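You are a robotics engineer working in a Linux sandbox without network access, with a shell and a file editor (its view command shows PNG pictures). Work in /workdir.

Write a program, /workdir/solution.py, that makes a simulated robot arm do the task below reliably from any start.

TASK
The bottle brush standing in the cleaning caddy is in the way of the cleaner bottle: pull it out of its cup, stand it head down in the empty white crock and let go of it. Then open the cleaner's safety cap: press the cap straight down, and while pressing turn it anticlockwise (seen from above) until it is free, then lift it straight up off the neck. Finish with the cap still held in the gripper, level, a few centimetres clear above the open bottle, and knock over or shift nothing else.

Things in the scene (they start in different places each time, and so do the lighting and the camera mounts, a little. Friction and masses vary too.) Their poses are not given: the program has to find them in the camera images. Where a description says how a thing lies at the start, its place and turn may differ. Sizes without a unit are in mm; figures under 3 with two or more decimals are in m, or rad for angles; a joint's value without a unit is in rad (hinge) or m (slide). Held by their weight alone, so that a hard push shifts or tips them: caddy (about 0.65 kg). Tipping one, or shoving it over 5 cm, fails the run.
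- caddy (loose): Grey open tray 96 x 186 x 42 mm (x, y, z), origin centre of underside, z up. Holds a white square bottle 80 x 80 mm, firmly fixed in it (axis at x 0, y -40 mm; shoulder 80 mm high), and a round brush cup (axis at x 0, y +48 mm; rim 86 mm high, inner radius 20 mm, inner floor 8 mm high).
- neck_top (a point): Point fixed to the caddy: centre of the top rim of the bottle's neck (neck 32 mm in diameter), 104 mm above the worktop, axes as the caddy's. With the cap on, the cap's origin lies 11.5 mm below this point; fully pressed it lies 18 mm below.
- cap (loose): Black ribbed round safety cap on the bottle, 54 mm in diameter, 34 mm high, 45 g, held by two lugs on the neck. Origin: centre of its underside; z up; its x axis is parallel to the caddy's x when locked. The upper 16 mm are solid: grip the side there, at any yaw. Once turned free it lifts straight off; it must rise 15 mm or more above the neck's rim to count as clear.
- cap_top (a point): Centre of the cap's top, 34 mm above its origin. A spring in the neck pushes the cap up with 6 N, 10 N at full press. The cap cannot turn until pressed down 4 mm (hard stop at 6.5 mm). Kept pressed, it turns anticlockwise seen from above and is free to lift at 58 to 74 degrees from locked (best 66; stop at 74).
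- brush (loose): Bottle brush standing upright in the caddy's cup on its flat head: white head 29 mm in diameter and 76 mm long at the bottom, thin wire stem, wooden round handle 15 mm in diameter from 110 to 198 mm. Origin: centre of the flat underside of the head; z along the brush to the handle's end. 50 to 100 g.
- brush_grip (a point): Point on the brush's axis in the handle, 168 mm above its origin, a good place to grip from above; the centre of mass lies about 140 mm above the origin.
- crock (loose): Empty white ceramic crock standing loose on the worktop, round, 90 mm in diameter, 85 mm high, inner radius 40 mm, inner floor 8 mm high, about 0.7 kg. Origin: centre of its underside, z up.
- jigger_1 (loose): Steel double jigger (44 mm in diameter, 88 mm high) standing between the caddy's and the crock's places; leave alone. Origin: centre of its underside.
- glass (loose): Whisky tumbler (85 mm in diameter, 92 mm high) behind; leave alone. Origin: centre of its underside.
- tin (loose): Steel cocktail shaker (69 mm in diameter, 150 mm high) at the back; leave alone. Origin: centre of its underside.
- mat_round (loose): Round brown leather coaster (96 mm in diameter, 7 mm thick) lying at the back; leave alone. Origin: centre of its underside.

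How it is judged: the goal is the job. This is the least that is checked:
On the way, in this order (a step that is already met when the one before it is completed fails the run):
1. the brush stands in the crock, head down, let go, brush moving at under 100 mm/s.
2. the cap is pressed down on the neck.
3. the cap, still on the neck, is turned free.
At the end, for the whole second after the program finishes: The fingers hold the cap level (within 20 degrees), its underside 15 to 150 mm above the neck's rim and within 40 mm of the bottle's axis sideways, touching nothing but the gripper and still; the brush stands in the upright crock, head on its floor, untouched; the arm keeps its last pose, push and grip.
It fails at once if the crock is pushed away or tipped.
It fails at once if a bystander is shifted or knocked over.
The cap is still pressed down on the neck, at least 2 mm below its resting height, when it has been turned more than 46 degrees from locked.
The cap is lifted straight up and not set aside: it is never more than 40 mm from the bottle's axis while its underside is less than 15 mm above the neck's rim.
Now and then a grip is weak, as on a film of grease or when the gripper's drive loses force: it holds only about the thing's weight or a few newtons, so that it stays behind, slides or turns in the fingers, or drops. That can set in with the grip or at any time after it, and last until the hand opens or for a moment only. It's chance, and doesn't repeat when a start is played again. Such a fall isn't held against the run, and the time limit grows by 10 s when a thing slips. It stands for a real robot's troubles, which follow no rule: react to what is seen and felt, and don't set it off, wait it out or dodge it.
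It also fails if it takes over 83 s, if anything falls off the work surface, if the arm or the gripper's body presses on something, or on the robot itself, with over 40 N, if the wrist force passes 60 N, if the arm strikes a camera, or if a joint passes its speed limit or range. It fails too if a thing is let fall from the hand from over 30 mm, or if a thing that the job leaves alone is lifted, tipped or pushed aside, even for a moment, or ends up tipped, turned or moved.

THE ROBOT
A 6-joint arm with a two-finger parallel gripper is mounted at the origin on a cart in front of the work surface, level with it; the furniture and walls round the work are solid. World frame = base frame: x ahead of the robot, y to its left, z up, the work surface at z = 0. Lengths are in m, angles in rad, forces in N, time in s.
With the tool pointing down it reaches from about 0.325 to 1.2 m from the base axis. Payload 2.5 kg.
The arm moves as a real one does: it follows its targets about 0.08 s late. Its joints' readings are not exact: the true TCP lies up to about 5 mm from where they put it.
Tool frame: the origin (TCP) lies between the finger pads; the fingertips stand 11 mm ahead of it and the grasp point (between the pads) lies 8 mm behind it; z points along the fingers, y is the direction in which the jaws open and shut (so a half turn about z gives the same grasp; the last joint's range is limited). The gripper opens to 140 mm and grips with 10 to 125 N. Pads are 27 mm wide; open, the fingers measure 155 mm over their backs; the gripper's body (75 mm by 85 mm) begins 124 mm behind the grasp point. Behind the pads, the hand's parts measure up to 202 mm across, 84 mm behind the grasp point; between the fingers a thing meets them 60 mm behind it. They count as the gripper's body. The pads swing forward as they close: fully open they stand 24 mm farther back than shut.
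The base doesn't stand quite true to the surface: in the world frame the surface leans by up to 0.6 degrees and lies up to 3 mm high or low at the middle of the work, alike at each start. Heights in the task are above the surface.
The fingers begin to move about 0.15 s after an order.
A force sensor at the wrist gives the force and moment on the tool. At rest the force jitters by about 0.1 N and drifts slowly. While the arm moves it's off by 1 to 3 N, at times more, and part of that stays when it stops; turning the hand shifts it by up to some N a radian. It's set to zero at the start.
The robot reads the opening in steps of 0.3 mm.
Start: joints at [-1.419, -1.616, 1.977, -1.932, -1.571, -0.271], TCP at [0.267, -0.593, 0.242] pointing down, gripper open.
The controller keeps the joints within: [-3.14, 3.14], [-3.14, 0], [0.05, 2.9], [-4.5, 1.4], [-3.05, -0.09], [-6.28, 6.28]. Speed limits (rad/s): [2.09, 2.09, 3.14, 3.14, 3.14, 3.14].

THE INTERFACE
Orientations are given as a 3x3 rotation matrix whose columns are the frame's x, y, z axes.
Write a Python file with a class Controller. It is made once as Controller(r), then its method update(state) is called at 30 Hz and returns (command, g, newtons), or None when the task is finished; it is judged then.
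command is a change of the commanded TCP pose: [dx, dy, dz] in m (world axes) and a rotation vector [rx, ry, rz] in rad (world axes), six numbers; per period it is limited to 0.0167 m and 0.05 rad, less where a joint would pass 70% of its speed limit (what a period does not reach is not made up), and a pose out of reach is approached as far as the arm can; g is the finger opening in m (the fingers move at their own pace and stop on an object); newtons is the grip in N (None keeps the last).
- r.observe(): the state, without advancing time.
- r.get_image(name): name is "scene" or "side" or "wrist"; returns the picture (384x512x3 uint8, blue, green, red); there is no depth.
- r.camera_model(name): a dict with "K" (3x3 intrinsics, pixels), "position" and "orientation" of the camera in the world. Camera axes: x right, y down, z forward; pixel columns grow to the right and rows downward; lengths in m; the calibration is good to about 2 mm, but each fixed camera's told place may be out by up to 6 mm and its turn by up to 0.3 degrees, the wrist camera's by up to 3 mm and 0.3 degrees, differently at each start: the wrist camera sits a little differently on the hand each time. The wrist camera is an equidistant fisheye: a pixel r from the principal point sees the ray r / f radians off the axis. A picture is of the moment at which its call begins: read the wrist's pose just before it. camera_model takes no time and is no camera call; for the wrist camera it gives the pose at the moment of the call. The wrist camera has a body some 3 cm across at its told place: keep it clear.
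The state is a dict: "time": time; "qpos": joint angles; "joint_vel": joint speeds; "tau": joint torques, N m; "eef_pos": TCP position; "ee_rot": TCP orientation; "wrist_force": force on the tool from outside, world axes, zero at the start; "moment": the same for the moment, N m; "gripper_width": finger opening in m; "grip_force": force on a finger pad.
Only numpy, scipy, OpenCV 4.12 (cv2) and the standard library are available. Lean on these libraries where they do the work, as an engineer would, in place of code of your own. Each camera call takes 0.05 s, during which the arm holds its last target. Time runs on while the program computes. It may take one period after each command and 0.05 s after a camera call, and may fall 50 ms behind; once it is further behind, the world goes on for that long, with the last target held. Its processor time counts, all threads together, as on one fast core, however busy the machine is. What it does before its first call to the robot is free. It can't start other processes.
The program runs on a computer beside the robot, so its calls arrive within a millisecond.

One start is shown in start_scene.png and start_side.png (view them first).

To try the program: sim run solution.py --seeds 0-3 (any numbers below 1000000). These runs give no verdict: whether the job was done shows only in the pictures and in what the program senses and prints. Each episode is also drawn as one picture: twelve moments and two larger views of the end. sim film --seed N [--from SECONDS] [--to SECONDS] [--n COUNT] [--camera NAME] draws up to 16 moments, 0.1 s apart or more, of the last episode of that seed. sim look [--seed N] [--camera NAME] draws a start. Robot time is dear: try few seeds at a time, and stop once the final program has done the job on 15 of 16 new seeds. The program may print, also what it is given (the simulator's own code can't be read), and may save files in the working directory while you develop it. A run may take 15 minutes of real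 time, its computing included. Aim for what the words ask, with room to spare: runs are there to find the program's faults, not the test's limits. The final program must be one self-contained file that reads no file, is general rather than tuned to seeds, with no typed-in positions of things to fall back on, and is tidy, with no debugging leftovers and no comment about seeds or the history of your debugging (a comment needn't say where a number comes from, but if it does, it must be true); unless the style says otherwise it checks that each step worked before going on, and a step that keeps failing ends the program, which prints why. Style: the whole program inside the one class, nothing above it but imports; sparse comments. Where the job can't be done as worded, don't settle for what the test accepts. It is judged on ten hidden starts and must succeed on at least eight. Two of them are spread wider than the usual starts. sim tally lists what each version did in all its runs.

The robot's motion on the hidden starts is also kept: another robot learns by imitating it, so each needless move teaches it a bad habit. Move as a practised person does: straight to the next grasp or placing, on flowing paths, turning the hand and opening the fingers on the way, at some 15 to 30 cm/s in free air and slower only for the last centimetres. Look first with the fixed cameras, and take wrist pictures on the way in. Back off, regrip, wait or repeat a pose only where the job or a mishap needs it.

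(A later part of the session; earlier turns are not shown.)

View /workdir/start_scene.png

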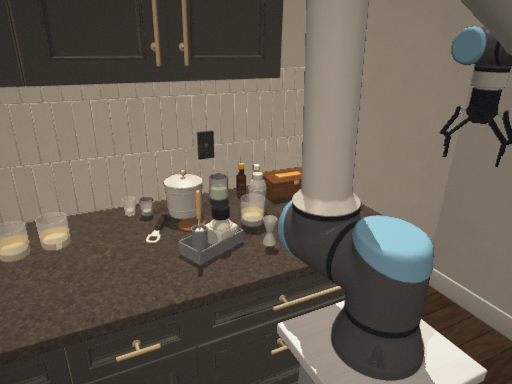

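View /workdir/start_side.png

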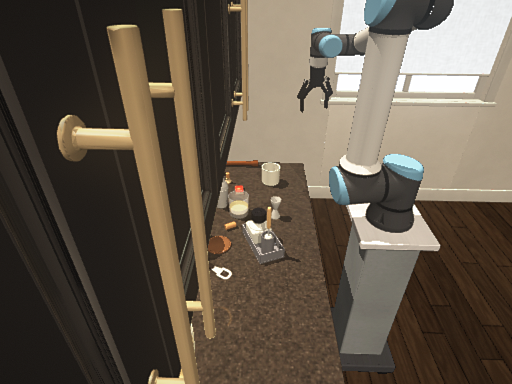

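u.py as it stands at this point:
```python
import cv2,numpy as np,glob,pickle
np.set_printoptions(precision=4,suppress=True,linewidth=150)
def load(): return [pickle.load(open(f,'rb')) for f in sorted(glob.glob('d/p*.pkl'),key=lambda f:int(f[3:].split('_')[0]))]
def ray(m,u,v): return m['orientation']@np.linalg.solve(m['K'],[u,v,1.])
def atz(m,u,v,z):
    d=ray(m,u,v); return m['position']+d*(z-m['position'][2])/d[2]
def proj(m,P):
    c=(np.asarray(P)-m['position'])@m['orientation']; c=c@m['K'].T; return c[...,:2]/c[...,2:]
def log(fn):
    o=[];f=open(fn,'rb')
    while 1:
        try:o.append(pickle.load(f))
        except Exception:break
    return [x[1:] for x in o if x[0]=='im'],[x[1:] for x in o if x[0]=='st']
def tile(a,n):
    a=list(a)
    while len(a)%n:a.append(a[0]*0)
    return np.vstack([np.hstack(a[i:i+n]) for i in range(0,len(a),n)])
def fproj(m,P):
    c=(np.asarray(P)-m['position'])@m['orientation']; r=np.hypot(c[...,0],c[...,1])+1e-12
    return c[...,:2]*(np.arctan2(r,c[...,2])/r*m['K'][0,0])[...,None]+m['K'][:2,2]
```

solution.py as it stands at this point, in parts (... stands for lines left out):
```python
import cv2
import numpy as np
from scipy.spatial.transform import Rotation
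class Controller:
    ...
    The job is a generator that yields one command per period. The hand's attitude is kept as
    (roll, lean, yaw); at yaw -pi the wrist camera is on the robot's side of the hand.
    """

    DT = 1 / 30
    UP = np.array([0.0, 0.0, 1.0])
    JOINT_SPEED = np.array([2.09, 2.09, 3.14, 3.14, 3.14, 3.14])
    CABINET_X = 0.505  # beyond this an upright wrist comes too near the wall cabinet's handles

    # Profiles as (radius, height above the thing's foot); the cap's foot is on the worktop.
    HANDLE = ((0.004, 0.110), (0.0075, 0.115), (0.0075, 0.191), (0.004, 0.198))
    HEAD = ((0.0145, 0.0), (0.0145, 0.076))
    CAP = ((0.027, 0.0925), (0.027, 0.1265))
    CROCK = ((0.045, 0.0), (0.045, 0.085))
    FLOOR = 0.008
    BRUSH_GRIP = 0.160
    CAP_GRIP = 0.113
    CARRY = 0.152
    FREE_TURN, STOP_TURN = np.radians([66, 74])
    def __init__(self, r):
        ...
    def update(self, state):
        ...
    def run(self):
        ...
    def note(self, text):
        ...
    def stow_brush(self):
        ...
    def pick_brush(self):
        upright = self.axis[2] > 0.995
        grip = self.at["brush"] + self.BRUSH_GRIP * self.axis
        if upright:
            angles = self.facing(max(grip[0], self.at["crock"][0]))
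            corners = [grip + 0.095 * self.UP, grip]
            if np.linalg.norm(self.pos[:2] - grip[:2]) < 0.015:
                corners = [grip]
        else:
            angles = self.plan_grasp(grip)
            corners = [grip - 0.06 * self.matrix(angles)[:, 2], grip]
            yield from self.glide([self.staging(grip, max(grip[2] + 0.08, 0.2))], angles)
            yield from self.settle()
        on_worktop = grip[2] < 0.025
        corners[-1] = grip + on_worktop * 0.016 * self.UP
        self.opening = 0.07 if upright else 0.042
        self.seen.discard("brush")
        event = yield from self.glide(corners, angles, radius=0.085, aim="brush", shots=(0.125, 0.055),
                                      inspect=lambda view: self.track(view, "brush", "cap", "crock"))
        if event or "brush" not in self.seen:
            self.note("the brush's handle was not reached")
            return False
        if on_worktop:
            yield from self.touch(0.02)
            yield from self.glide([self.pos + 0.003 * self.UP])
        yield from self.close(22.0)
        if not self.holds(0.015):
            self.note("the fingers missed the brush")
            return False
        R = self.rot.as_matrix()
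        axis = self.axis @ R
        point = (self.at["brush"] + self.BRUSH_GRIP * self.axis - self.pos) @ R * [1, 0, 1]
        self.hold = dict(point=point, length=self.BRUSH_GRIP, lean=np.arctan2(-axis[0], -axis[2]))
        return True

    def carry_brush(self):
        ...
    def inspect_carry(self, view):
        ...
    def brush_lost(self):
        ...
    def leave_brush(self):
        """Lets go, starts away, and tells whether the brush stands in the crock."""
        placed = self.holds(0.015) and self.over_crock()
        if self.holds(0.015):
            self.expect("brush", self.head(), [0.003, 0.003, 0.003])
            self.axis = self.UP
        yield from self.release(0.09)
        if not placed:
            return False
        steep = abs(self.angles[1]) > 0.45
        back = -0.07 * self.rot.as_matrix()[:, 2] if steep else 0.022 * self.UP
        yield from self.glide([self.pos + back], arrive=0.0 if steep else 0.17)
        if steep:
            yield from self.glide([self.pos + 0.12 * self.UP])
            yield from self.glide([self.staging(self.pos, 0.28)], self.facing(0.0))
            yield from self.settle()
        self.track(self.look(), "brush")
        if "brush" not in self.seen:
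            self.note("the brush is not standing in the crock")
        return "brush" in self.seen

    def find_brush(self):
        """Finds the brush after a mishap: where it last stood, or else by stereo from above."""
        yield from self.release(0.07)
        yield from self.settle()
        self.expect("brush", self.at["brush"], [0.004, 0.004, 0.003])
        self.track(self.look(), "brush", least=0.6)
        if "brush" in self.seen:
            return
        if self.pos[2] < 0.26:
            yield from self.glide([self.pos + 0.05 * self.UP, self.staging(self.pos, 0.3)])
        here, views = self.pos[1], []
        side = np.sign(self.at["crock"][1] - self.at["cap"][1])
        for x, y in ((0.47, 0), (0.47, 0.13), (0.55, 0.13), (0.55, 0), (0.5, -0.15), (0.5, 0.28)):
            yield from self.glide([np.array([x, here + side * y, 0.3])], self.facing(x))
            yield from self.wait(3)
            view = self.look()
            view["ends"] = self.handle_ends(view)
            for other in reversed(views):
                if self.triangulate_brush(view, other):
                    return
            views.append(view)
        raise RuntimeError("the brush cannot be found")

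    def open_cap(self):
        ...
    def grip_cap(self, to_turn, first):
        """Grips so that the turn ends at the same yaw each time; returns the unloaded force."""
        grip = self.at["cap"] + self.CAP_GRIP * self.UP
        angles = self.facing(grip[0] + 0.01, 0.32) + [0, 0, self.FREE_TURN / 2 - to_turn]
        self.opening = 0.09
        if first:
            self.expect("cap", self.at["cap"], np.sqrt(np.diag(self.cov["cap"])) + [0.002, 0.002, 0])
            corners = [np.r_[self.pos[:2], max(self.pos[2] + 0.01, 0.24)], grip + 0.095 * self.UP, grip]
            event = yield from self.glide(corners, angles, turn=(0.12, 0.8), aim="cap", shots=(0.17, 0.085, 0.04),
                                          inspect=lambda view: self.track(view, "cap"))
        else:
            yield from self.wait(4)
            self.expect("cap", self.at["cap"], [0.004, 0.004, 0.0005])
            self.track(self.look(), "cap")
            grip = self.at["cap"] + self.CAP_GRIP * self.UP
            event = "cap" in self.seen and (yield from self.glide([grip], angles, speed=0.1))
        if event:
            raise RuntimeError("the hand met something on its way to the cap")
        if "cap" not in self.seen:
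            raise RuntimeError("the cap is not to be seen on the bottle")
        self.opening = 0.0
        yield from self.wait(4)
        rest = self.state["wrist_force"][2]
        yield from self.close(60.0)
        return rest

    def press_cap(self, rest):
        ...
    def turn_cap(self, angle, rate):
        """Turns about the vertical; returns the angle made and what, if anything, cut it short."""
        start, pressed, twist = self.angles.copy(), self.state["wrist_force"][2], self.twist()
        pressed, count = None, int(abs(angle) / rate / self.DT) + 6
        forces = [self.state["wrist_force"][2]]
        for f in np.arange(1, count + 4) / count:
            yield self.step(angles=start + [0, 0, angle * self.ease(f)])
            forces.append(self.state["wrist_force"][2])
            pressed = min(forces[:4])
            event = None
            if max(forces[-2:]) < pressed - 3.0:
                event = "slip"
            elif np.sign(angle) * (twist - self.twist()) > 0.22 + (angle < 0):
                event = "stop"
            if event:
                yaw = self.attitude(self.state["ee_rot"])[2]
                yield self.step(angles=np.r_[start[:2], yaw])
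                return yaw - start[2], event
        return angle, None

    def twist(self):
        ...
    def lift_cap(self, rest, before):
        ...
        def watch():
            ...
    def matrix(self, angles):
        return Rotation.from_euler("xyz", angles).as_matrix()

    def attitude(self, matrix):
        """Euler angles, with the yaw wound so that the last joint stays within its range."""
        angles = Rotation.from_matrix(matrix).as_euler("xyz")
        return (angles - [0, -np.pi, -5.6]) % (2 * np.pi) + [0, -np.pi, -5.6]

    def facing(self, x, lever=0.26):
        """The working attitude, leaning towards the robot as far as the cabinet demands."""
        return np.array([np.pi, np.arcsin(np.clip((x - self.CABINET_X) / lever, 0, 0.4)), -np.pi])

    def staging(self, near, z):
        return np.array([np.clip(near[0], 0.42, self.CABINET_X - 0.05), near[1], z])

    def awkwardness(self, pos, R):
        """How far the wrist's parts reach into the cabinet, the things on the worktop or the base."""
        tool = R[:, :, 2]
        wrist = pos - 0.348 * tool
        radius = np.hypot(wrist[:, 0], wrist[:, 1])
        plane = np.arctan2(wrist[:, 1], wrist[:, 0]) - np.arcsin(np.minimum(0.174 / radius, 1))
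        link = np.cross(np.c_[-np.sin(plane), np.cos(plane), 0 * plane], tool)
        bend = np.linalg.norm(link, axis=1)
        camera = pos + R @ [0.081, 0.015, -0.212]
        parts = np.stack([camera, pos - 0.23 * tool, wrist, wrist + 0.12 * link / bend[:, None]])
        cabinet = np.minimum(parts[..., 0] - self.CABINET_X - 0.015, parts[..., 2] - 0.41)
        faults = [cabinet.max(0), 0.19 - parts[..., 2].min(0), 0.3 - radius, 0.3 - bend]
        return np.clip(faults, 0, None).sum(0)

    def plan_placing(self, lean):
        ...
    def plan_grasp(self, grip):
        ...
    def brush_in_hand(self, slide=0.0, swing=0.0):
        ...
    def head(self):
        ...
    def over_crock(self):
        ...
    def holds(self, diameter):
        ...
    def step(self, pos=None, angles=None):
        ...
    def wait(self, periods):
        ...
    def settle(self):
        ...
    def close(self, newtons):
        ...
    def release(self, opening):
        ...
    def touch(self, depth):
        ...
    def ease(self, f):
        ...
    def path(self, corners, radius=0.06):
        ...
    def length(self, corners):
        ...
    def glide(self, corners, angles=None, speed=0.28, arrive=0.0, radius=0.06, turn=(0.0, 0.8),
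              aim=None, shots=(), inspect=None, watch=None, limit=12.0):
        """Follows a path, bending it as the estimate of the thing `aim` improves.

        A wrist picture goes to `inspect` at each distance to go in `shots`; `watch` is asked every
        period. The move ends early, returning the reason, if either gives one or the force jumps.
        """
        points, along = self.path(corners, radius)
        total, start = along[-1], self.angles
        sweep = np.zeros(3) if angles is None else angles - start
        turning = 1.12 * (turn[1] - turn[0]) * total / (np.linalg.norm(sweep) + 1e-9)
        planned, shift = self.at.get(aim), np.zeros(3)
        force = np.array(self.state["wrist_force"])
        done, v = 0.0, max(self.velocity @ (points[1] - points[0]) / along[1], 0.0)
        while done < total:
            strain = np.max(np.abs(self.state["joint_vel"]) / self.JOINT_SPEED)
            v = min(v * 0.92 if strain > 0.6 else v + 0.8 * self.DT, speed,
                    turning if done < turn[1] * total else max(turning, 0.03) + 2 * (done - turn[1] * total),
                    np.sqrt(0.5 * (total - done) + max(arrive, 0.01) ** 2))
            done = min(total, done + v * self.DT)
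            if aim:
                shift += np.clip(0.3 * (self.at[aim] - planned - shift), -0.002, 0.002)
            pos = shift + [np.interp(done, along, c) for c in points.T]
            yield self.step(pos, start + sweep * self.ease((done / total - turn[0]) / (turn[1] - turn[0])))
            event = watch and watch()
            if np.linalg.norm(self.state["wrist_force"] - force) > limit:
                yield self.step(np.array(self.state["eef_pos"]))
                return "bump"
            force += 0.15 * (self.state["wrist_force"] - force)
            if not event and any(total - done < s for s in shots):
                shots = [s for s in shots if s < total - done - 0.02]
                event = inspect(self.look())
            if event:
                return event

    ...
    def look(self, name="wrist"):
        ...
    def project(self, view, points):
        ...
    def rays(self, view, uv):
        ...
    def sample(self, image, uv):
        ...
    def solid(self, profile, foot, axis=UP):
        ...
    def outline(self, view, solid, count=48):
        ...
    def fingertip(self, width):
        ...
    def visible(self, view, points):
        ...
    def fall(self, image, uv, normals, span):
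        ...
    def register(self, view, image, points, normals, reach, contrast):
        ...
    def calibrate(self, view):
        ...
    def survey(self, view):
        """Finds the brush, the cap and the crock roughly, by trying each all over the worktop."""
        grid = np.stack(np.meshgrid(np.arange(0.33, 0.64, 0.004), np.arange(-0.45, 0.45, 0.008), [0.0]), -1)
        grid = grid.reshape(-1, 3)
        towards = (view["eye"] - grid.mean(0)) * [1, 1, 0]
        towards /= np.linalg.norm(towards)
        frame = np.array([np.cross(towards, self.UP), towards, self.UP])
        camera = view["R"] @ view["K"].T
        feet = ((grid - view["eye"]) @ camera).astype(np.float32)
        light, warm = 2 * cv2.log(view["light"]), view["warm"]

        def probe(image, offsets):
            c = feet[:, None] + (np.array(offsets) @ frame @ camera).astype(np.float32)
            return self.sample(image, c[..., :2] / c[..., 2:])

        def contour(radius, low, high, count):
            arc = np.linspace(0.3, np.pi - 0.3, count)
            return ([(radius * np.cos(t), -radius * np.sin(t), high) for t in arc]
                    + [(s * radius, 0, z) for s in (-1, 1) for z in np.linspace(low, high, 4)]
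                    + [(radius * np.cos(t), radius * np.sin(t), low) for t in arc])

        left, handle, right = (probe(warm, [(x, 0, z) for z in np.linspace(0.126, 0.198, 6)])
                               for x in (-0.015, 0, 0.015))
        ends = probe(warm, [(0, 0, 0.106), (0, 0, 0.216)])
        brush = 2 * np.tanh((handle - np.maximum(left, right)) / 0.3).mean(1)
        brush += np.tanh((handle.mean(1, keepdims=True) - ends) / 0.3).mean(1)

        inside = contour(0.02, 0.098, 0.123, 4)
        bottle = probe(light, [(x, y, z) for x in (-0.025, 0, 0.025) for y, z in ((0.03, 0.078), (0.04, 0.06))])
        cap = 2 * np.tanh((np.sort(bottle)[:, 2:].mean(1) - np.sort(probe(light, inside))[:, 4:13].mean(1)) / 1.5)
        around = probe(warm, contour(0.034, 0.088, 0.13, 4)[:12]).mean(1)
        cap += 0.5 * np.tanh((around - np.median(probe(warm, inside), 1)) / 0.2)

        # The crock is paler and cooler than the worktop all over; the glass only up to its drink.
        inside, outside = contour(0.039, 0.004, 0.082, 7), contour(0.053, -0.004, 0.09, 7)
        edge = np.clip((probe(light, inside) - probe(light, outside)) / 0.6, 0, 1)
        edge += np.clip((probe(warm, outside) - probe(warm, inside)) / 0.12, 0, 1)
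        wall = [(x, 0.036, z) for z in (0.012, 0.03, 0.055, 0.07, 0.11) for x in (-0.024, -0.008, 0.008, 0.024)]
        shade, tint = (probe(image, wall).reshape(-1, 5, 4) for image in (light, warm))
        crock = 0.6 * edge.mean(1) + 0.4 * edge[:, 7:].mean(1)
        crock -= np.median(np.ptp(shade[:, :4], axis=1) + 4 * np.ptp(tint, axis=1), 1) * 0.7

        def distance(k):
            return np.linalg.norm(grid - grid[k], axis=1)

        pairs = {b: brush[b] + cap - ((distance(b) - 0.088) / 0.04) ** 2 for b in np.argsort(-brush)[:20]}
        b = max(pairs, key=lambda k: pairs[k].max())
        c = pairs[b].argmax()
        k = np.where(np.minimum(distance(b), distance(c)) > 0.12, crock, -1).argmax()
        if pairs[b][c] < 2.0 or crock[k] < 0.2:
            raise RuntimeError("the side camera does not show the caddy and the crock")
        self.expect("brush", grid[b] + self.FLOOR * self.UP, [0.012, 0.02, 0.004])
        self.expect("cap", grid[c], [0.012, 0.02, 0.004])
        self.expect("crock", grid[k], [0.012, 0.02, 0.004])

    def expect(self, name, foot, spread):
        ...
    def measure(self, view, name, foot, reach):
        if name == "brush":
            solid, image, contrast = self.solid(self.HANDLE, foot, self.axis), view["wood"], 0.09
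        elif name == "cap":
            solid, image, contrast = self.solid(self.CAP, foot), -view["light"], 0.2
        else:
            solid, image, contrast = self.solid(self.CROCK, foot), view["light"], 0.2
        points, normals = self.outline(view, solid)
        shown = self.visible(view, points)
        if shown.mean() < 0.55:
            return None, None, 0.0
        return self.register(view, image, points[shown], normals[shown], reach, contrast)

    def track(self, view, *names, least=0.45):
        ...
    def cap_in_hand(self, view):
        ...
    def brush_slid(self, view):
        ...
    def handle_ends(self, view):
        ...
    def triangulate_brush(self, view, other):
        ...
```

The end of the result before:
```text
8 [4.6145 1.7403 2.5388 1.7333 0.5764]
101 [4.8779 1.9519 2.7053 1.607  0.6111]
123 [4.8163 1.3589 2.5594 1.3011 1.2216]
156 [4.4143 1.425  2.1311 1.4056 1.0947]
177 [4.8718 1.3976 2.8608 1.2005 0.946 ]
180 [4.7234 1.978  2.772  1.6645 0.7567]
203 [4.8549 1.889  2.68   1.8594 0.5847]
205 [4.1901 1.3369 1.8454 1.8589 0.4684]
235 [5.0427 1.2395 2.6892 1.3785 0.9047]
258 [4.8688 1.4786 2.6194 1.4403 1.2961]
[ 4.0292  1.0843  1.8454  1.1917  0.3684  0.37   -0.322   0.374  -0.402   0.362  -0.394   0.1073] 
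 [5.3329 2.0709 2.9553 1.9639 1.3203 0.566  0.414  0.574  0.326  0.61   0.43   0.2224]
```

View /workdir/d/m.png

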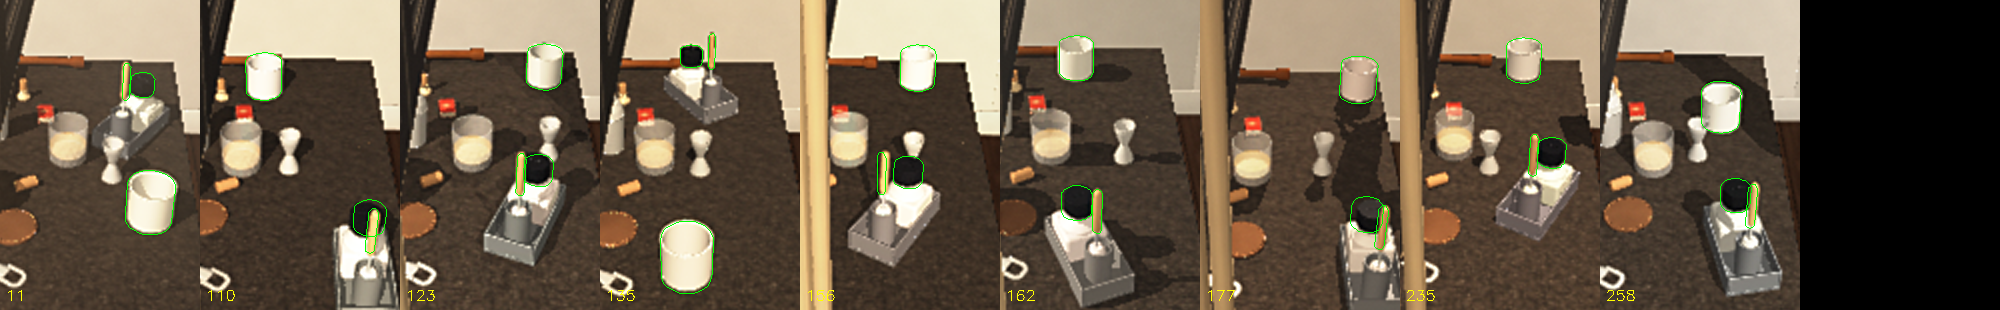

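```bash
cd /workdir; python3 - <<'E'
s=open('solution.py').read()
s=s.replace('''axis=1), 1) * 0.7
''','''axis=1), 1) * 0.7
        crock += np.median(np.clip(5 * (np.median(tint[::50]) - tint.max(1)), -0.6, 0.6), 1)
''')
open('solution.py','w').write(s)
E
python3 t3.py
```

View /workdir/d/m2.png

```text
8 [4.6145 1.7403 2.5388 2.3333 1.1188]
101 [4.8779 1.9519 2.7053 2.207  1.2111]
123 [4.8163 1.3589 2.5594 1.9011 1.649 ]
156 [4.4143 1.425  2.1311 2.0056 1.4739]
177 [4.8718 1.3976 2.8608 1.8005 1.546 ]
180 [4.7234 1.978  2.772  2.2645 1.3567]
203 [4.8549 1.889  2.68   2.4594 0.7943]
205 [4.1901 1.3369 1.8454 2.4589 0.8102]
258 [4.8688 1.4786 2.6194 2.0403 1.5531]
[ 4.0292  1.0843  1.8454  1.7917  0.3863  0.37   -0.322   0.374  -0.402   0.362  -0.394   0.1147] 
 [5.3329 2.0709 2.9553 2.5639 1.6581 0.566  0.414  0.574  0.326  0.61   0.43   0.2291]
```

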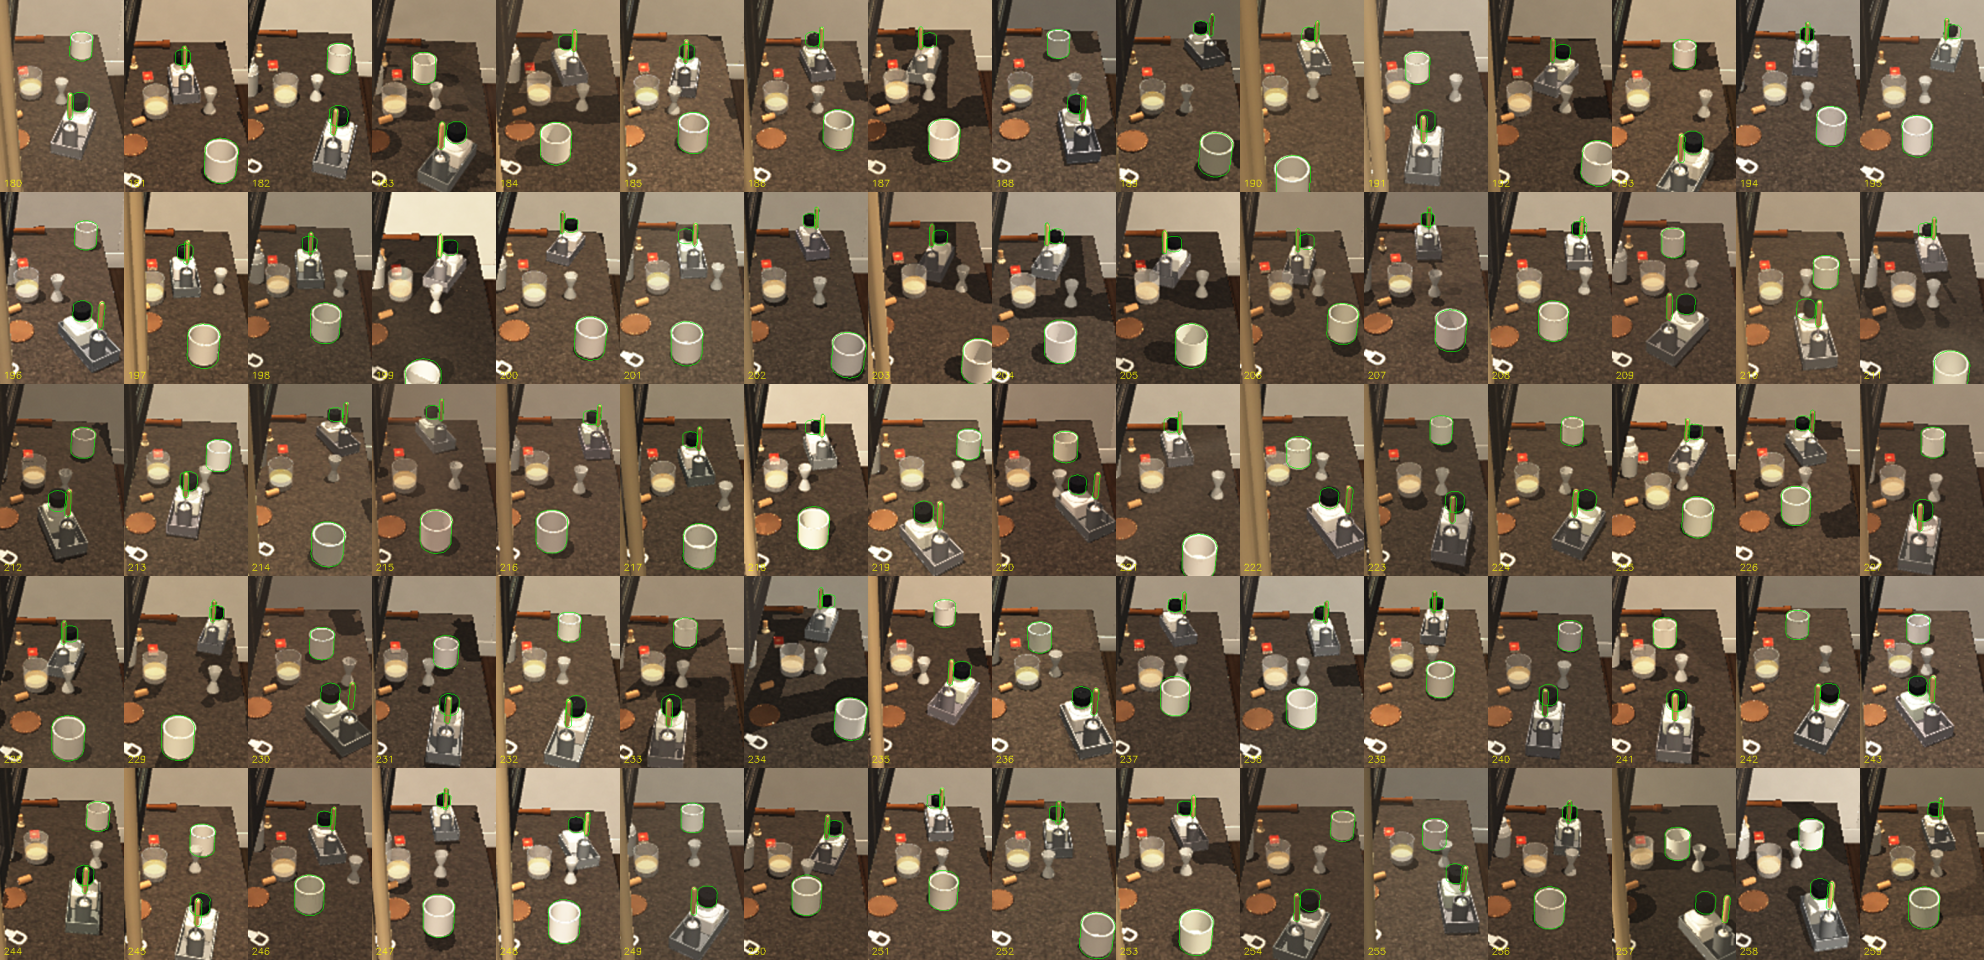

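```bash
cd /workdir; sed -i 's/np.arange(-0.45, 0.45, 0.008)/np.arange(-0.45, 0.52, 0.008)/; s/or crock\[k\] < 0.2:/or crock[k] < 1.0:/' solution.py
cat >> wrap.py <<'E'
    def measure(s, view, name, foot, reach):
        o = super().measure(view, name, foot, reach)
        if o[0] is not None and VERB: print('   %.2f %s q%.2f' % (s.state['time'], name, o[2]), ((foot + o[0]) * 1e3).round(1))
        return o
    def survey(s, v):
        super().survey(v); print({k: x.round(3).tolist() for k, x in s.at.items()})
    def touch(s, d):
        z = s.pos[2]; yield from super().touch(d); print('   %.2f touch after %.1f mm' % (s.state['time'], (z - s.pos[2]) * 1e3), 'lean %.1f' % np.degrees(s.angles[1]))
    def press_cap(s, rest):
        z = s.pos[2]; o = yield from super().press_cap(rest); print('   %.2f press %.1f mm, F %.1f' % (s.state['time'], (z - s.pos[2]) * 1e3, s.state['wrist_force'][2] - rest), o); return o
    def turn_cap(s, a, r):
        o = yield from super().turn_cap(a, r); print('   %.2f turn' % s.state['time'], np.degrees(o[0]).round(1), o[1]); return o
    def cap_in_hand(s, v):
        o = super().cap_in_hand(v); print('   inhand', o); return o
    def brush_slid(s, v):
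        o = super().brush_slid(v)
        if o: print('   hold', s.hold)
        return o
    def triangulate_brush(s, a, b):
        o = super().triangulate_brush(a, b); print('   %.2f tri' % s.state['time'], o, s.at['brush'], s.axis); return o
    def plan_grasp(s, g):
        o = super().plan_grasp(g); print('   grasp', g, np.degrees(o).round()); return o
VERB = 1
E
cat > go.sh <<'E'
#!/bin/bash
cat solution.py wrap.py $2 > dev.py; sim run dev.py --seeds $1
E
chmod +x go.sh; mv logs/* old; ./go.sh 190,110,199
```

```text
seed 190: ran (16.32 s)
  peaks (forces smoothed over 0.04 s; joint_speed as a share of its limit): {'wrist_N': 18.11, 'joint_speed': 0.55}
  printed:
    LOG /workdir/logs/219045_3815.pkl
    {'brush': [0.458, -0.202, 0.008], 'cap': [0.486, -0.282, 0.0], 'crock': [0.55, 0.39, 0.0]}
       1.90 cap q0.67 [ 478.  -284.5   -5. ]
       2.28 brush q0.87 [ 461.5 -197.5    9. ]
       2.28 cap q0.70 [ 476.3 -285.7   -4.3]
       5.85 crock q0.65 [557.8 392.7   2.3]
       6.27 crock q0.58 [557.1 389.5   2.7]
       7.58 touch after 5.3 mm lean 10.0
       8.05 brush q0.83 [556.1 389.8  15.2]
       10.75 cap q0.64 [ 475.4 -289.1   -6.8]
       11.03 cap q0.63 [ 475.6 -286.5   -5.1]
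       inhand None
       12.57 press 6.1 mm, F 9.1 True
       13.90 turn 66.0 None
       inhand None
seed 110: ran (18.32 s)
  peaks (forces smoothed over 0.04 s; joint_speed as a share of its limit): {'wrist_N': 19.2, 'joint_speed': 0.69}
  printed:
    LOG /workdir/logs/219045_3814.pkl
    {'brush': [0.406, 0.358, 0.008], 'cap': [0.398, 0.27, 0.0], 'crock': [0.606, -0.33, 0.0]}
       3.60 brush q0.90 [402.4 370.9  11.2]
       3.60 cap q0.93 [406.  282.8  -6.4]
       3.98 brush q0.89 [403.5 371.1   9.4]
       3.98 cap q0.81 [406.  280.2  -6.4]
       8.02 crock q0.78 [ 596.5 -300.9   -1.3]
       8.47 crock q0.72 [ 597.  -300.    -1.1]
       9.82 touch after 6.3 mm lean 22.9
       10.28 brush q0.56 [ 595.5 -301.9   10.3]
       12.37 cap q0.86 [402.8 284.9  -6. ]
       12.75 cap q0.82 [403.2 282.6  -5.7]
       13.07 cap q0.82 [403.5 281.9  -5.2]
       13.95 cap q0.93 [403.1 280.4  -5.3]
       inhand [236.5335 229.2941]
       14.57 press 6.1 mm, F 9.3 True
       15.90 turn 66.0 None
       inhand None
seed 199: ran (15.88 s)
  peaks (forces smoothed over 0.04 s; joint_speed as a share of its limit): {'wrist_N': 21.36, 'joint_speed': 0.6}
  printed:
    LOG /workdir/logs/219045_3816.pkl
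    {'brush': [0.49, -0.098, 0.008], 'cap': [0.446, -0.178, 0.0], 'crock': [0.538, 0.398, 0.0]}
       2.03 cap q0.83 [ 438.1 -194.6   -6.2]
       2.42 brush q0.74 [ 479.4 -114.2    5.9]
       2.42 cap q0.83 [ 437.9 -195.6   -6.7]
       5.72 crock q0.82 [536.9 400.    1. ]
       6.13 crock q0.71 [536.8 398.4   2.4]
       7.42 touch after 4.9 mm lean 7.3
       7.88 brush q0.78 [535.9 398.8  12.5]
       10.32 cap q0.83 [ 438.  -194.9   -6. ]
       10.60 cap q0.84 [ 438.4 -194.4   -6.3]
       11.52 cap q0.88 [ 438.5 -194.9   -6.4]
       inhand [237.7262 226.0169]
       12.13 press 6.2 mm, F 9.4 True
       13.47 turn 66.0 None
       inhand None
seed 110 drawn, picture: /workdir/pics/film_19_110.png
seed 190 drawn, picture: /workdir/pics/film_19_190.png
seed 199 drawn, picture: /workdir/pics/film_19_199.png
3 run
```

```bash
cd /workdir; cat > ims.py <<'E'
from u import *
import sys
o=[]
for f in sys.argv[1:]:
  I,S=log(f)
  for x in I[2:]:
    im=x[3].copy(); cv2.putText(im,'%.2f'%x[1]['time'],(5,20),0,.7,(0,255,0),2); o.append(im)
n=6 if len(o)>12 else 4
cv2.imwrite('d/m.png',cv2.resize(tile(o,n),None,fx=3.9/n,fy=3.9/n,interpolation=cv2.INTER_AREA))
E
python3 ims.py logs/*
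```

View /workdir/d/m.png

View /workdir/pics/film_19_110.png

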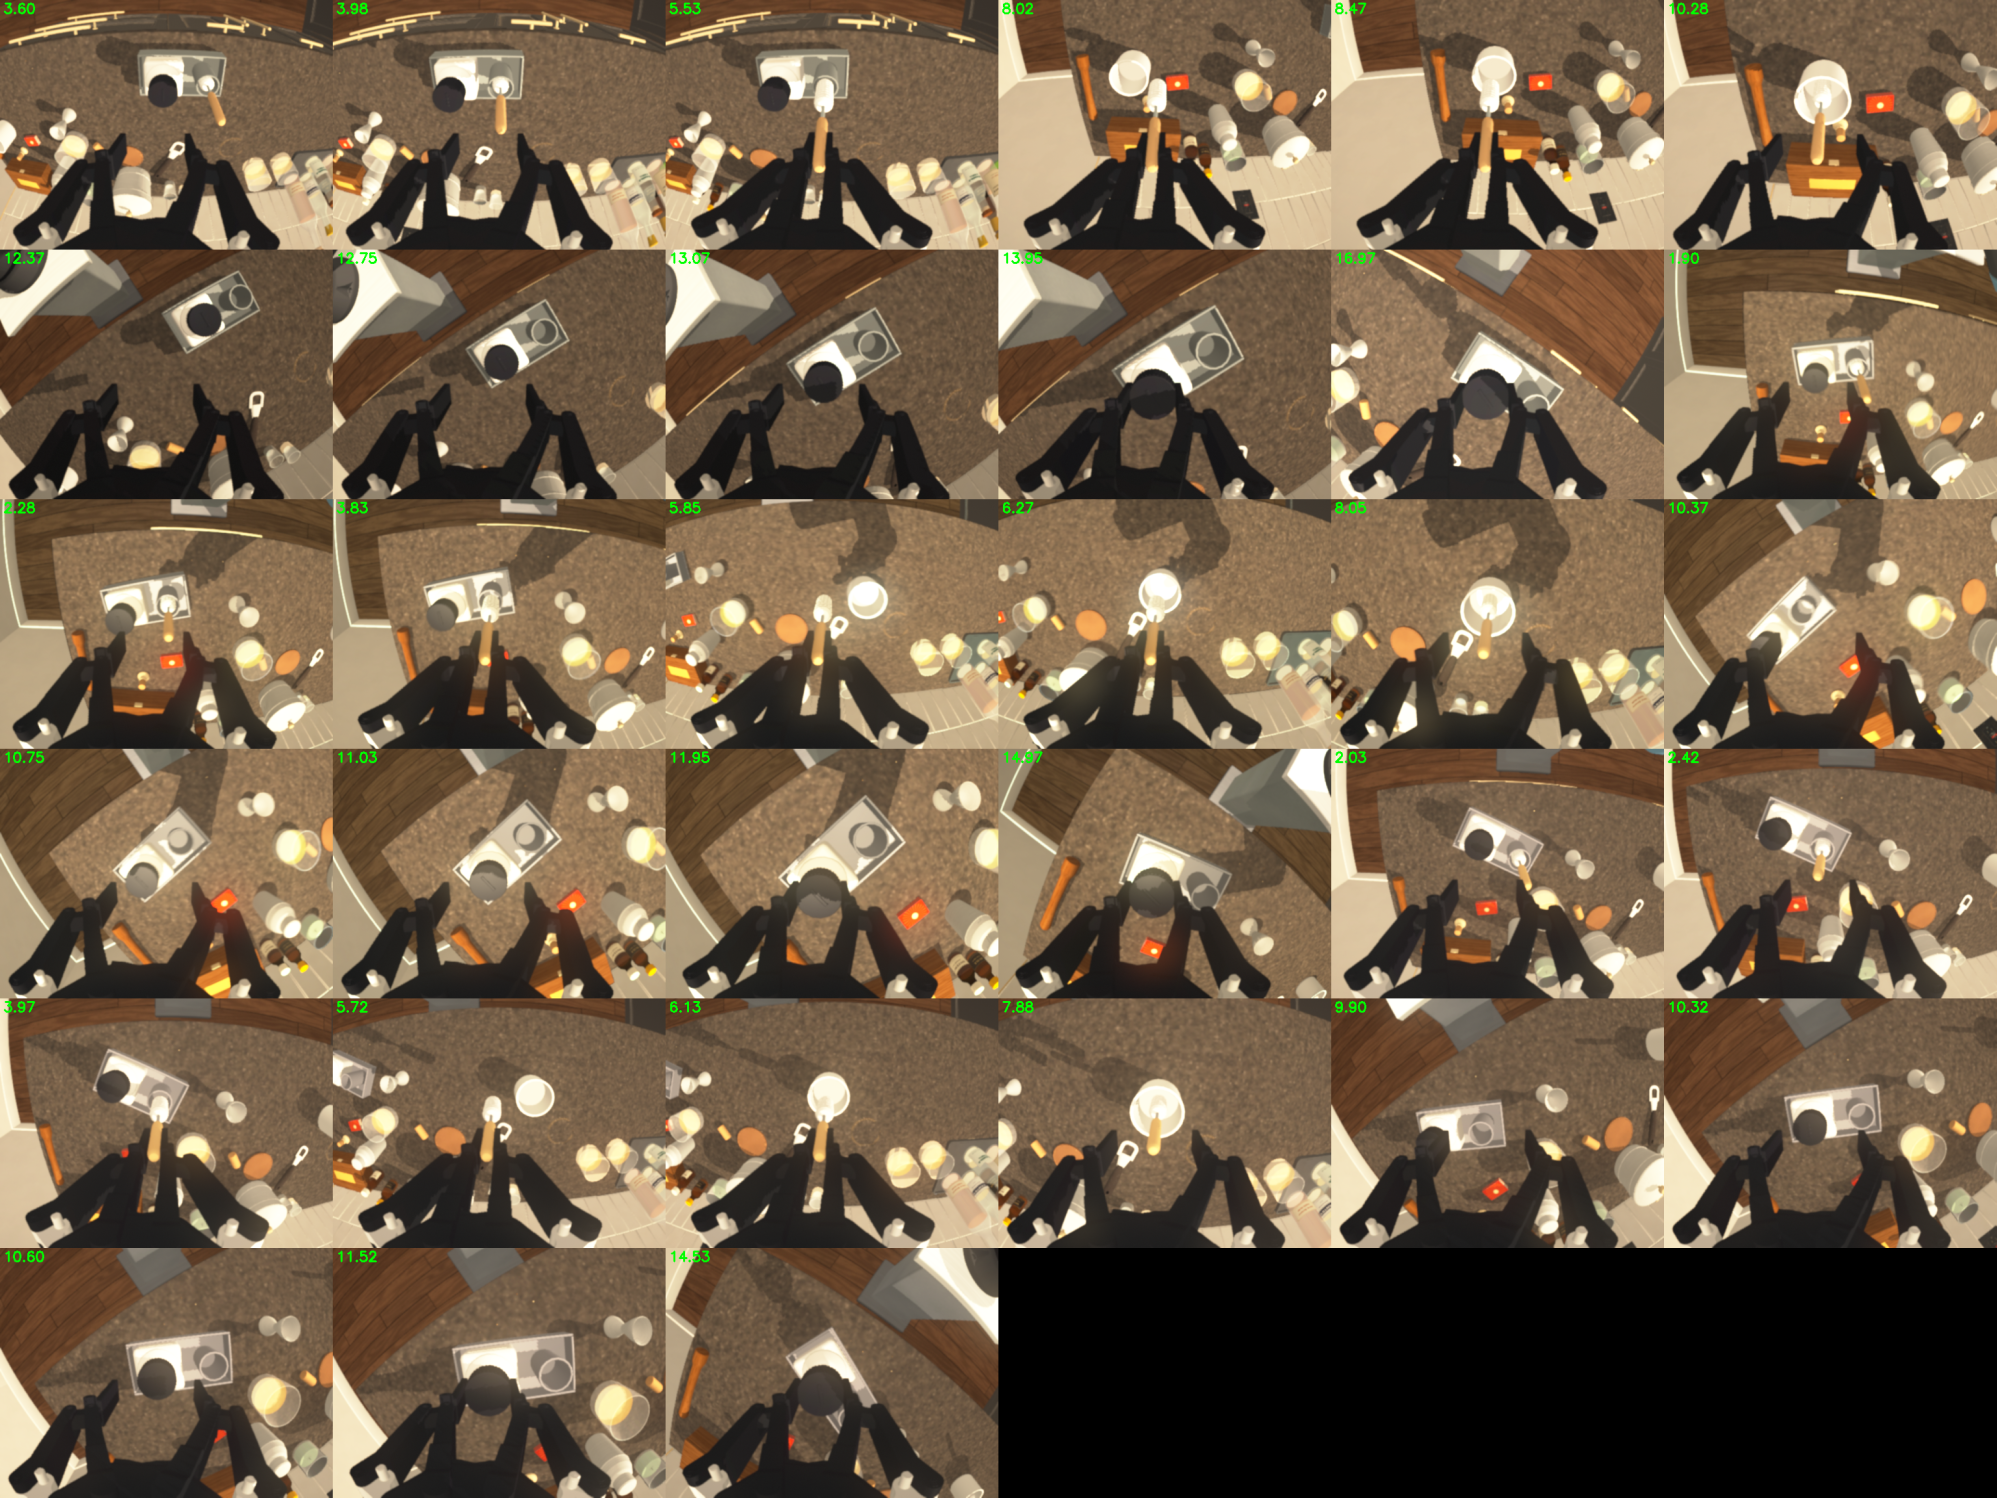

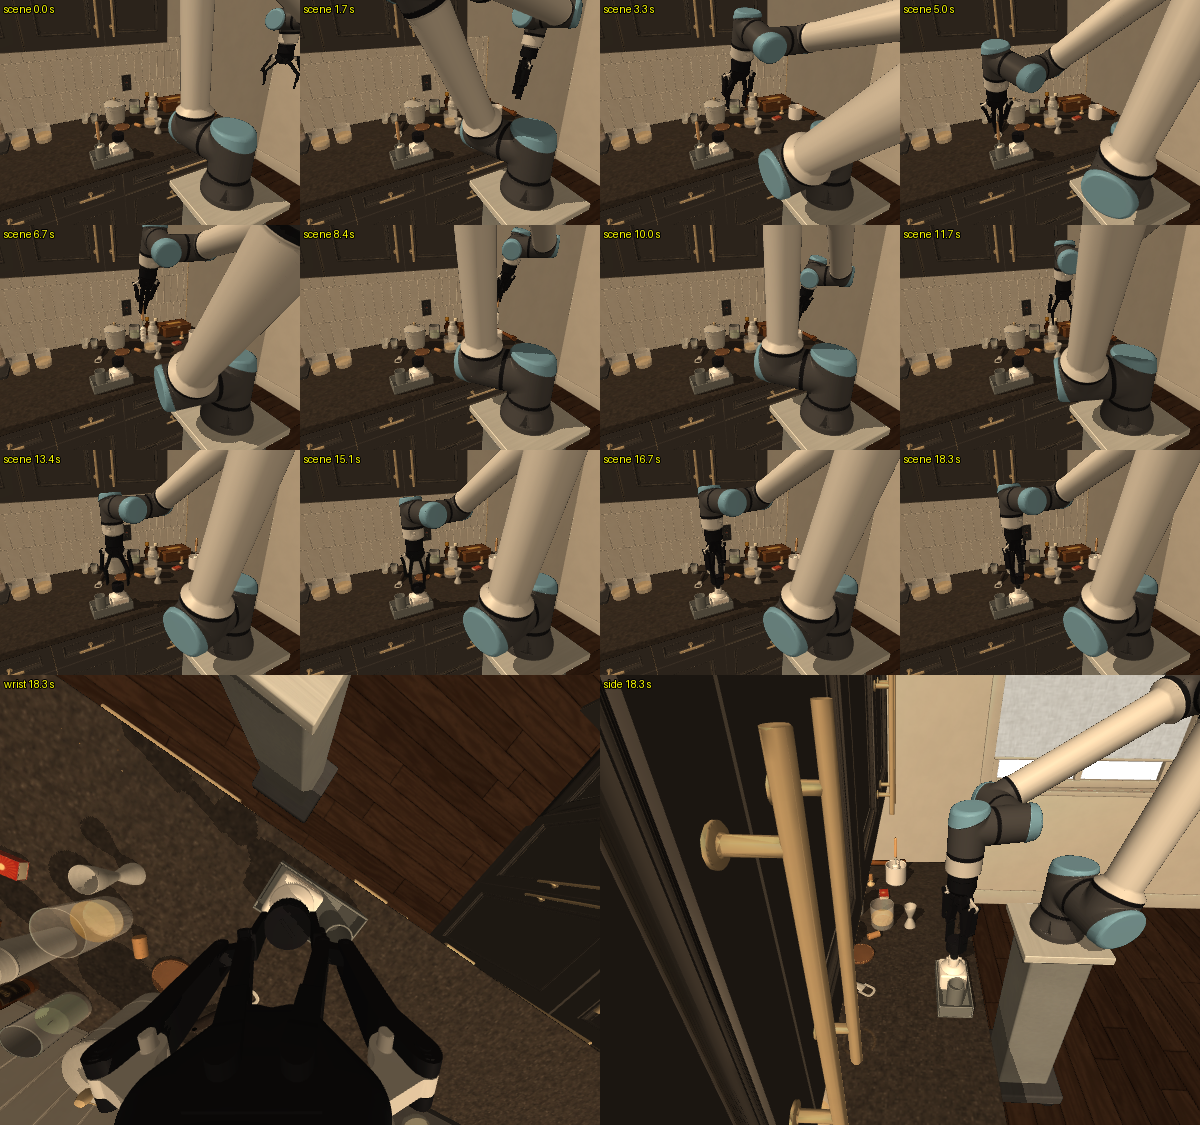

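```bash
cd /workdir; python3 - <<'E'
s=open('solution.py').read()
def rep(a,b):
    global s
    assert s.count(a)==1,(a,s.count(a)); s=s.replace(a,b)
rep('''    CABINET_X = 0.505  # beyond this an upright wrist comes too near the wall cabinet's handles
''','''    # How far out (x) an upright wrist may go, along y, before it nears the wall cabinet or its handles.
    HEADROOM = ((-0.26, -0.19, 0.08, 0.13), (0.7, 0.535, 0.535, 0.505))
''')
rep("angles = self.facing(max(grip[0], self.at[\"crock\"][0]))\n            corners = [grip + 0.095 * self.UP, grip]\n",
'''angles = self.facing(np.linspace(grip, self.at["crock"], 12))
            corners = [*self.round_base(grip + 0.095 * self.UP), grip]
''')
rep("self.facing(0.0))","self.facing(self.staging(self.pos, 0.28)))")
rep('''            yield from self.glide([np.array([x, here + side * y, 0.3])], self.facing(x))
''','''            spot = np.array([x, here + side * y, 0.3])
            yield from self.glide([spot], self.facing(np.linspace(self.pos, spot, 5)))
''')
rep("self.facing(grip[0] + 0.01, 0.32)","self.facing(grip + [0.01, 0, 0], 0.32)")
rep('''    def facing(self, x, lever=0.26):
        """The working attitude, leaning towards the robot as far as the cabinet demands."""
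        return np.array([np.pi, np.arcsin(np.clip((x - self.CABINET_X) / lever, 0, 0.4)), -np.pi])

    def staging(self, near, z):
        return np.array([np.clip(near[0], 0.42, self.CABINET_X - 0.05), near[1], z])
''','''    def overreach(self, points):
        return points[..., 0] - np.interp(points[..., 1], *self.HEADROOM)

    def facing(self, points, lever=0.26):
        """The working attitude, leaning towards the robot as far as the cabinet demands there."""
        return np.array([np.pi, np.arcsin(np.clip(np.max(self.overreach(points)) / lever, 0, 0.4)), -np.pi])

    def staging(self, near, z):
        """A place near by where the hand can turn freely."""
        return np.array([0.45, near[1], z])

    def round_base(self, goal):
        """Corners to the goal that bow outwards if the straight line passes close to the base."""
        line = np.linspace(self.pos, goal, 11)[2:-2]
        radius = np.hypot(line[:, 0], line[:, 1])
        if radius.min() > 0.41 or np.linalg.norm(goal - self.pos) < 0.6:
            return [goal]
        scale = 0.43 / radius.min()
        return [line[radius.argmin()] * [scale, scale, 1], goal]
''')
rep("np.minimum(parts[..., 0] - self.CABINET_X - 0.015, parts","np.minimum(self.overreach(parts) - 0.015, parts")
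rep("v * 0.92 if strain > 0.6","v * 0.92 if strain > 0.55")
rep("if shown.mean() < 0.55:","if shown.mean() < 0.45:")
rep("        start, pressed, twist = self.angles.copy(), self.state[\"wrist_force\"][2], self.twist()\n        pressed, count = None, int(abs(angle) / rate / self.DT) + 6\n",
    "        start, twist, count = self.angles, self.twist(), int(abs(angle) / rate / self.DT) + 6\n")
rep("CAP = ((0.027, 0.0925), (0.027, 0.1265))","CAP = ((0.0264, 0.0925), (0.0264, 0.1265))")
open('solution.py','w').write(s)
E
cat > inj.py <<'E'
_C2 = Controller
class Controller(_C2):
    def __init__(s, r):
        import os
        for i, l in enumerate(open('/workdir/scen.txt').read().split('\n')):
            try: os.mkdir('/workdir/locks/%d' % i); break
            except OSError: pass
        print('SCEN', l); ph, s.delay, s.n = l.split(); s.ph, s.delay, s.n = ph, float(s.delay), int(s.n)
        s.t0 = None; s.k = 0; s.fake = None
        super().__init__(r)
    def mark(s, ph):
        if ph == s.ph and s.t0 is None: s.t0 = s.state['time']
    def carry_brush(s): s.mark('carry'); return (yield from super().carry_brush())
    def press_cap(s, *a): s.mark('press'); return (yield from super().press_cap(*a))
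    def turn_cap(s, *a): s.mark('turn'); return (yield from super().turn_cap(*a))
    def lift_cap(s, *a): s.mark('lift'); return (yield from super().lift_cap(*a))
    def update(s, st):
        on = s.t0 is not None and st['time'] >= s.t0 + s.delay
        if on:
            if s.k == 0: s.fake = st['gripper_width'], st['grip_force']; print('   %.2f INJECT' % st['time'])
            s.k += 1
            if s.k < s.n + 8 and s.opening == 0: st = dict(st, gripper_width=s.fake[0], grip_force=s.fake[1])
        o = super().update(st)
        if o is not None and on and s.k <= s.n and s.opening == 0: o = (o[0], 0.0165 if s.ph == 'carry' else 0.0555, o[2])
        return o
E
cat > gi.sh <<'E'
#!/bin/bash
rm -rf locks; mkdir locks; mv logs/* old 2>/dev/null; seeds=$1; shift; printf '%s\n' "$@" > scen.txt; ./go.sh $seeds inj.py
E
chmod +x gi.sh; ./gi.sh 3-6 "carry 0 12" "turn 0.35 10" "lift 0.7 8" "press 0 20"
```

```text
seed 3: ran (18.45 s)
  peaks (forces smoothed over 0.04 s; joint_speed as a share of its limit): {'wrist_N': 18.56, 'joint_speed': 0.49}
  printed:
    SCEN press 0 20
    LOG /workdir/logs/219213_3922.pkl
    {'brush': [0.486, 0.334, 0.008], 'cap': [0.49, 0.246, 0.0], 'crock': [0.506, -0.194, 0.0]}
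       3.47 cap q0.88 [492.5 249.1  -1.9]
       3.85 brush q0.78 [486.3 338.1   1.9]
       3.85 cap q0.81 [492.2 248.6   0.7]
       7.15 crock q0.68 [ 504.4 -171.9    0.8]
       7.60 crock q0.62 [ 504.  -170.7    0.1]
       9.22 touch after 10.4 mm lean 0.0
       9.68 brush q0.91 [ 505.8 -171.9    1.3]
       11.10 cap q0.74 [491.8 249.6   0.9]
       11.48 cap q0.76 [491.6 249.8   0.5]
       11.77 cap q0.79 [491.6 249.6   0.2]
       12.68 cap q0.89 [491.9 249.4  -0.8]
       inhand [236.585  227.7167]
       12.77 INJECT
       13.10 press 6.5 mm, F -0.3 False
    13.1 s: the cap slid in the fingers while being pressed
       13.47 cap q0.75 [491.6 249.9   0.7]
       14.08 cap q0.88 [491.9 249.4  -0.9]
       inhand [236.5411 227.6705]
       14.70 press 6.1 mm, F 9.1 True
       16.03 turn 66.0 None
       17.10 cap q0.94 [491.9 249.9  41.4]
       inhand [236.7535 227.6451]
seed 4: stopped at 14.74 s: the arm or the gripper's body pressed on something with over 40 N (arm wrist2 on upper_right_c19) (14.74 s, 0.05 s of it while the program computed)
  peaks (forces smoothed over 0.04 s; joint_speed as a share of its limit): {'wrist_N': 8.24, 'joint_speed': 0.57}
  printed:
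    SCEN carry 0 12
    LOG /workdir/logs/219212_3926.pkl
    {'brush': [0.462, -0.122, 0.008], 'cap': [0.418, -0.202, 0.0], 'crock': [0.406, 0.198, 0.0]}
       2.08 cap q0.82 [ 410.  -213.5   -3.2]
       2.08 crock q0.69 [404.9 204.   -2.5]
       2.47 brush q0.86 [ 457.  -135.7    3. ]
       2.47 cap q0.81 [ 410.  -213.9   -2.6]
       2.47 crock q0.67 [404.1 203.2  -2.3]
       3.58 INJECT
       4.02 crock q0.66 [404.2 203.3  -2.6]
       hold {'point': array([ 0., -0.,  0.]), 'length': np.float64(0.21000000000000002), 'lean': np.float64(0.03490658503988659)}
    4.0 s: the brush slid in the fingers
       5.17 touch after 7.2 mm lean 0.0
       5.70 brush q0.64 [ 455.6 -139.6    5.3]
       5.78 brush q0.39 [ 457.5 -143.5    8.2]
       5.78 cap q0.80 [ 410.1 -214.    -2.6]
       5.78 crock q0.68 [404.3 203.8  -2.8]
    6.4 s: the brush's handle was not reached
       6.70 brush q0.72 [ 457.1 -137.5    8.5]
       6.78 brush q0.67 [ 460.8 -137.9   11.7]
       6.78 cap q0.81 [ 410.1 -213.6   -2.6]
       6.78 crock q0.59 [404.3 204.1  -1.5]
       7.83 crock q0.67 [404.2 203.8  -3. ]
       hold {'point': array([-0.0011, -0.    , -0.0005]), 'length': np.float64(0.195), 'lean': np.float64(0.06981317007977318)}
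    7.8 s: the brush slid in the fingers
       9.28 touch after 12.0 mm lean 0.0
       9.82 brush q0.30 [ 438.  -142.6    2.7]
       12.55 tri False [ 0.4469 -0.1377  0.0035] [0. 0. 1.]
       13.53 tri True [ 0.8872  0.6885 -0.0102] [-0.8711 -0.3752  0.3168]
       grasp [0.7478 0.6284 0.0405] [184. -25.  20.]
seed 5: ran (27.58 s)
  peaks (forces smoothed over 0.04 s; joint_speed as a share of its limit): {'wrist_N': 17.16, 'joint_speed': 0.53}
  printed:
    SCEN lift 0.7 8
    LOG /workdir/logs/219213_3924.pkl
    {'brush': [0.526, 0.19, 0.008], 'cap': [0.502, 0.102, 0.0], 'crock': [0.43, -0.306, 0.0]}
       3.00 cap q0.83 [503.1 104.8  -3.6]
       3.00 crock q0.56 [ 421.7 -307.5   -0.4]
       3.38 brush q0.60 [528.8 191.    3.9]
       3.38 cap q0.79 [502.5 104.   -1.9]
       hold {'point': array([-0.,  0.,  0.]), 'length': np.float64(0.1475), 'lean': np.float64(0.18557706331554244)}
    4.9 s: the brush slid in the fingers
       6.22 touch after 4.9 mm lean 4.6
       6.75 brush q0.43 [525.8 191.2  15.9]
       9.72 tri False [0.5123 0.191  0.0208] [0. 0. 1.]
       10.70 tri False [0.5123 0.191  0.0208] [0. 0. 1.]
       10.70 tri False [0.5123 0.191  0.0208] [0. 0. 1.]
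       11.92 tri True [0.5329 0.1954 0.0097] [-0.0321 -0.0245  0.9992]
       12.13 brush q0.61 [534.3 194.6   9. ]
       12.13 cap q0.75 [502.1 104.2  -1.5]
       12.55 brush q0.54 [532.6 194.4   8.2]
       12.55 cap q0.81 [502.1 103.9  -1.6]
       17.60 crock q0.39 [ 428.3 -302.7   -0.8]
       17.92 crock q0.50 [ 426.3 -302.2   -0.5]
       18.20 crock q0.33 [ 427.8 -302.     0.3]
       19.78 touch after 12.7 mm lean 3.2
       20.25 brush q0.63 [ 418.6 -304.4   -3.4]
       21.63 cap q0.72 [503.7 105.5  -1.9]
       22.02 cap q0.84 [502.5 105.1  -1.4]
       22.33 cap q0.68 [501.7 104.8   0.8]
       23.22 cap q0.91 [502.3 104.6  -1.1]
       inhand [237.9688 223.6895]
       23.83 press 6.0 mm, F 8.9 True
       25.17 turn 66.0 None
       25.87 INJECT
       26.23 cap q0.31 [496.1 103.   41.3]
       inhand None
seed 6: ran (16.04 s, 0.06 s of it while the program computed)
  peaks (forces smoothed over 0.04 s; joint_speed as a share of its limit): {'wrist_N': 30.91, 'joint_speed': 0.58}
  printed:
    SCEN turn 0.35 10
    LOG /workdir/logs/219212_3928.pkl
    {'brush': [0.438, -0.098, 0.008], 'cap': [0.426, -0.186, 0.0], 'crock': [0.398, 0.182, 0.0]}
       2.12 cap q0.74 [ 420.4 -194.9   -3. ]
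       2.12 crock q0.74 [398.9 184.3  -3.4]
       2.51 brush q0.81 [ 438.9 -107.2    3.4]
       2.51 cap q0.83 [ 420.2 -195.7   -3. ]
       2.51 crock q0.73 [398.1 183.9  -3.6]
       4.03 crock q0.73 [398.  183.6  -3.6]
       4.94 crock q0.52 [398.  178.6  -1.6]
       5.39 crock q0.60 [397.3 176.2   3.2]
       6.94 touch after 9.1 mm lean 0.0
       7.41 brush q0.87 [398.7 175.7   1.8]
       9.01 cap q0.77 [ 420.2 -195.1   -2.6]
       9.32 cap q0.76 [ 420.3 -194.4   -2. ]
       10.21 cap q0.92 [ 420.3 -194.4   -2.7]
       inhand [238.0953 228.3093]
       10.82 press 6.1 mm, F 9.3 True
       11.19 INJECT
       11.46 turn 27.1 slip
    11.5 s: the cap slipped or jammed while being turned
       11.82 cap q0.85 [ 420.7 -194.9   -5.6]
       12.44 cap q0.93 [ 420.7 -194.6   -5.8]
       inhand [238.4109 228.5569]
       12.82 press 2.3 mm, F 9.1 True
       13.72 turn 38.9 None
       14.69 cap q0.88 [ 420.3 -193.3   36. ]
       inhand [238.5276 228.4511]
seed 3 drawn, picture: /workdir/pics/film_23_3.png
seed 4 drawn, picture: /workdir/pics/film_23_4.png
seed 5 drawn, picture: /workdir/pics/film_23_5.png
seed 6 drawn, picture: /workdir/pics/film_23_6.png
4 run
```

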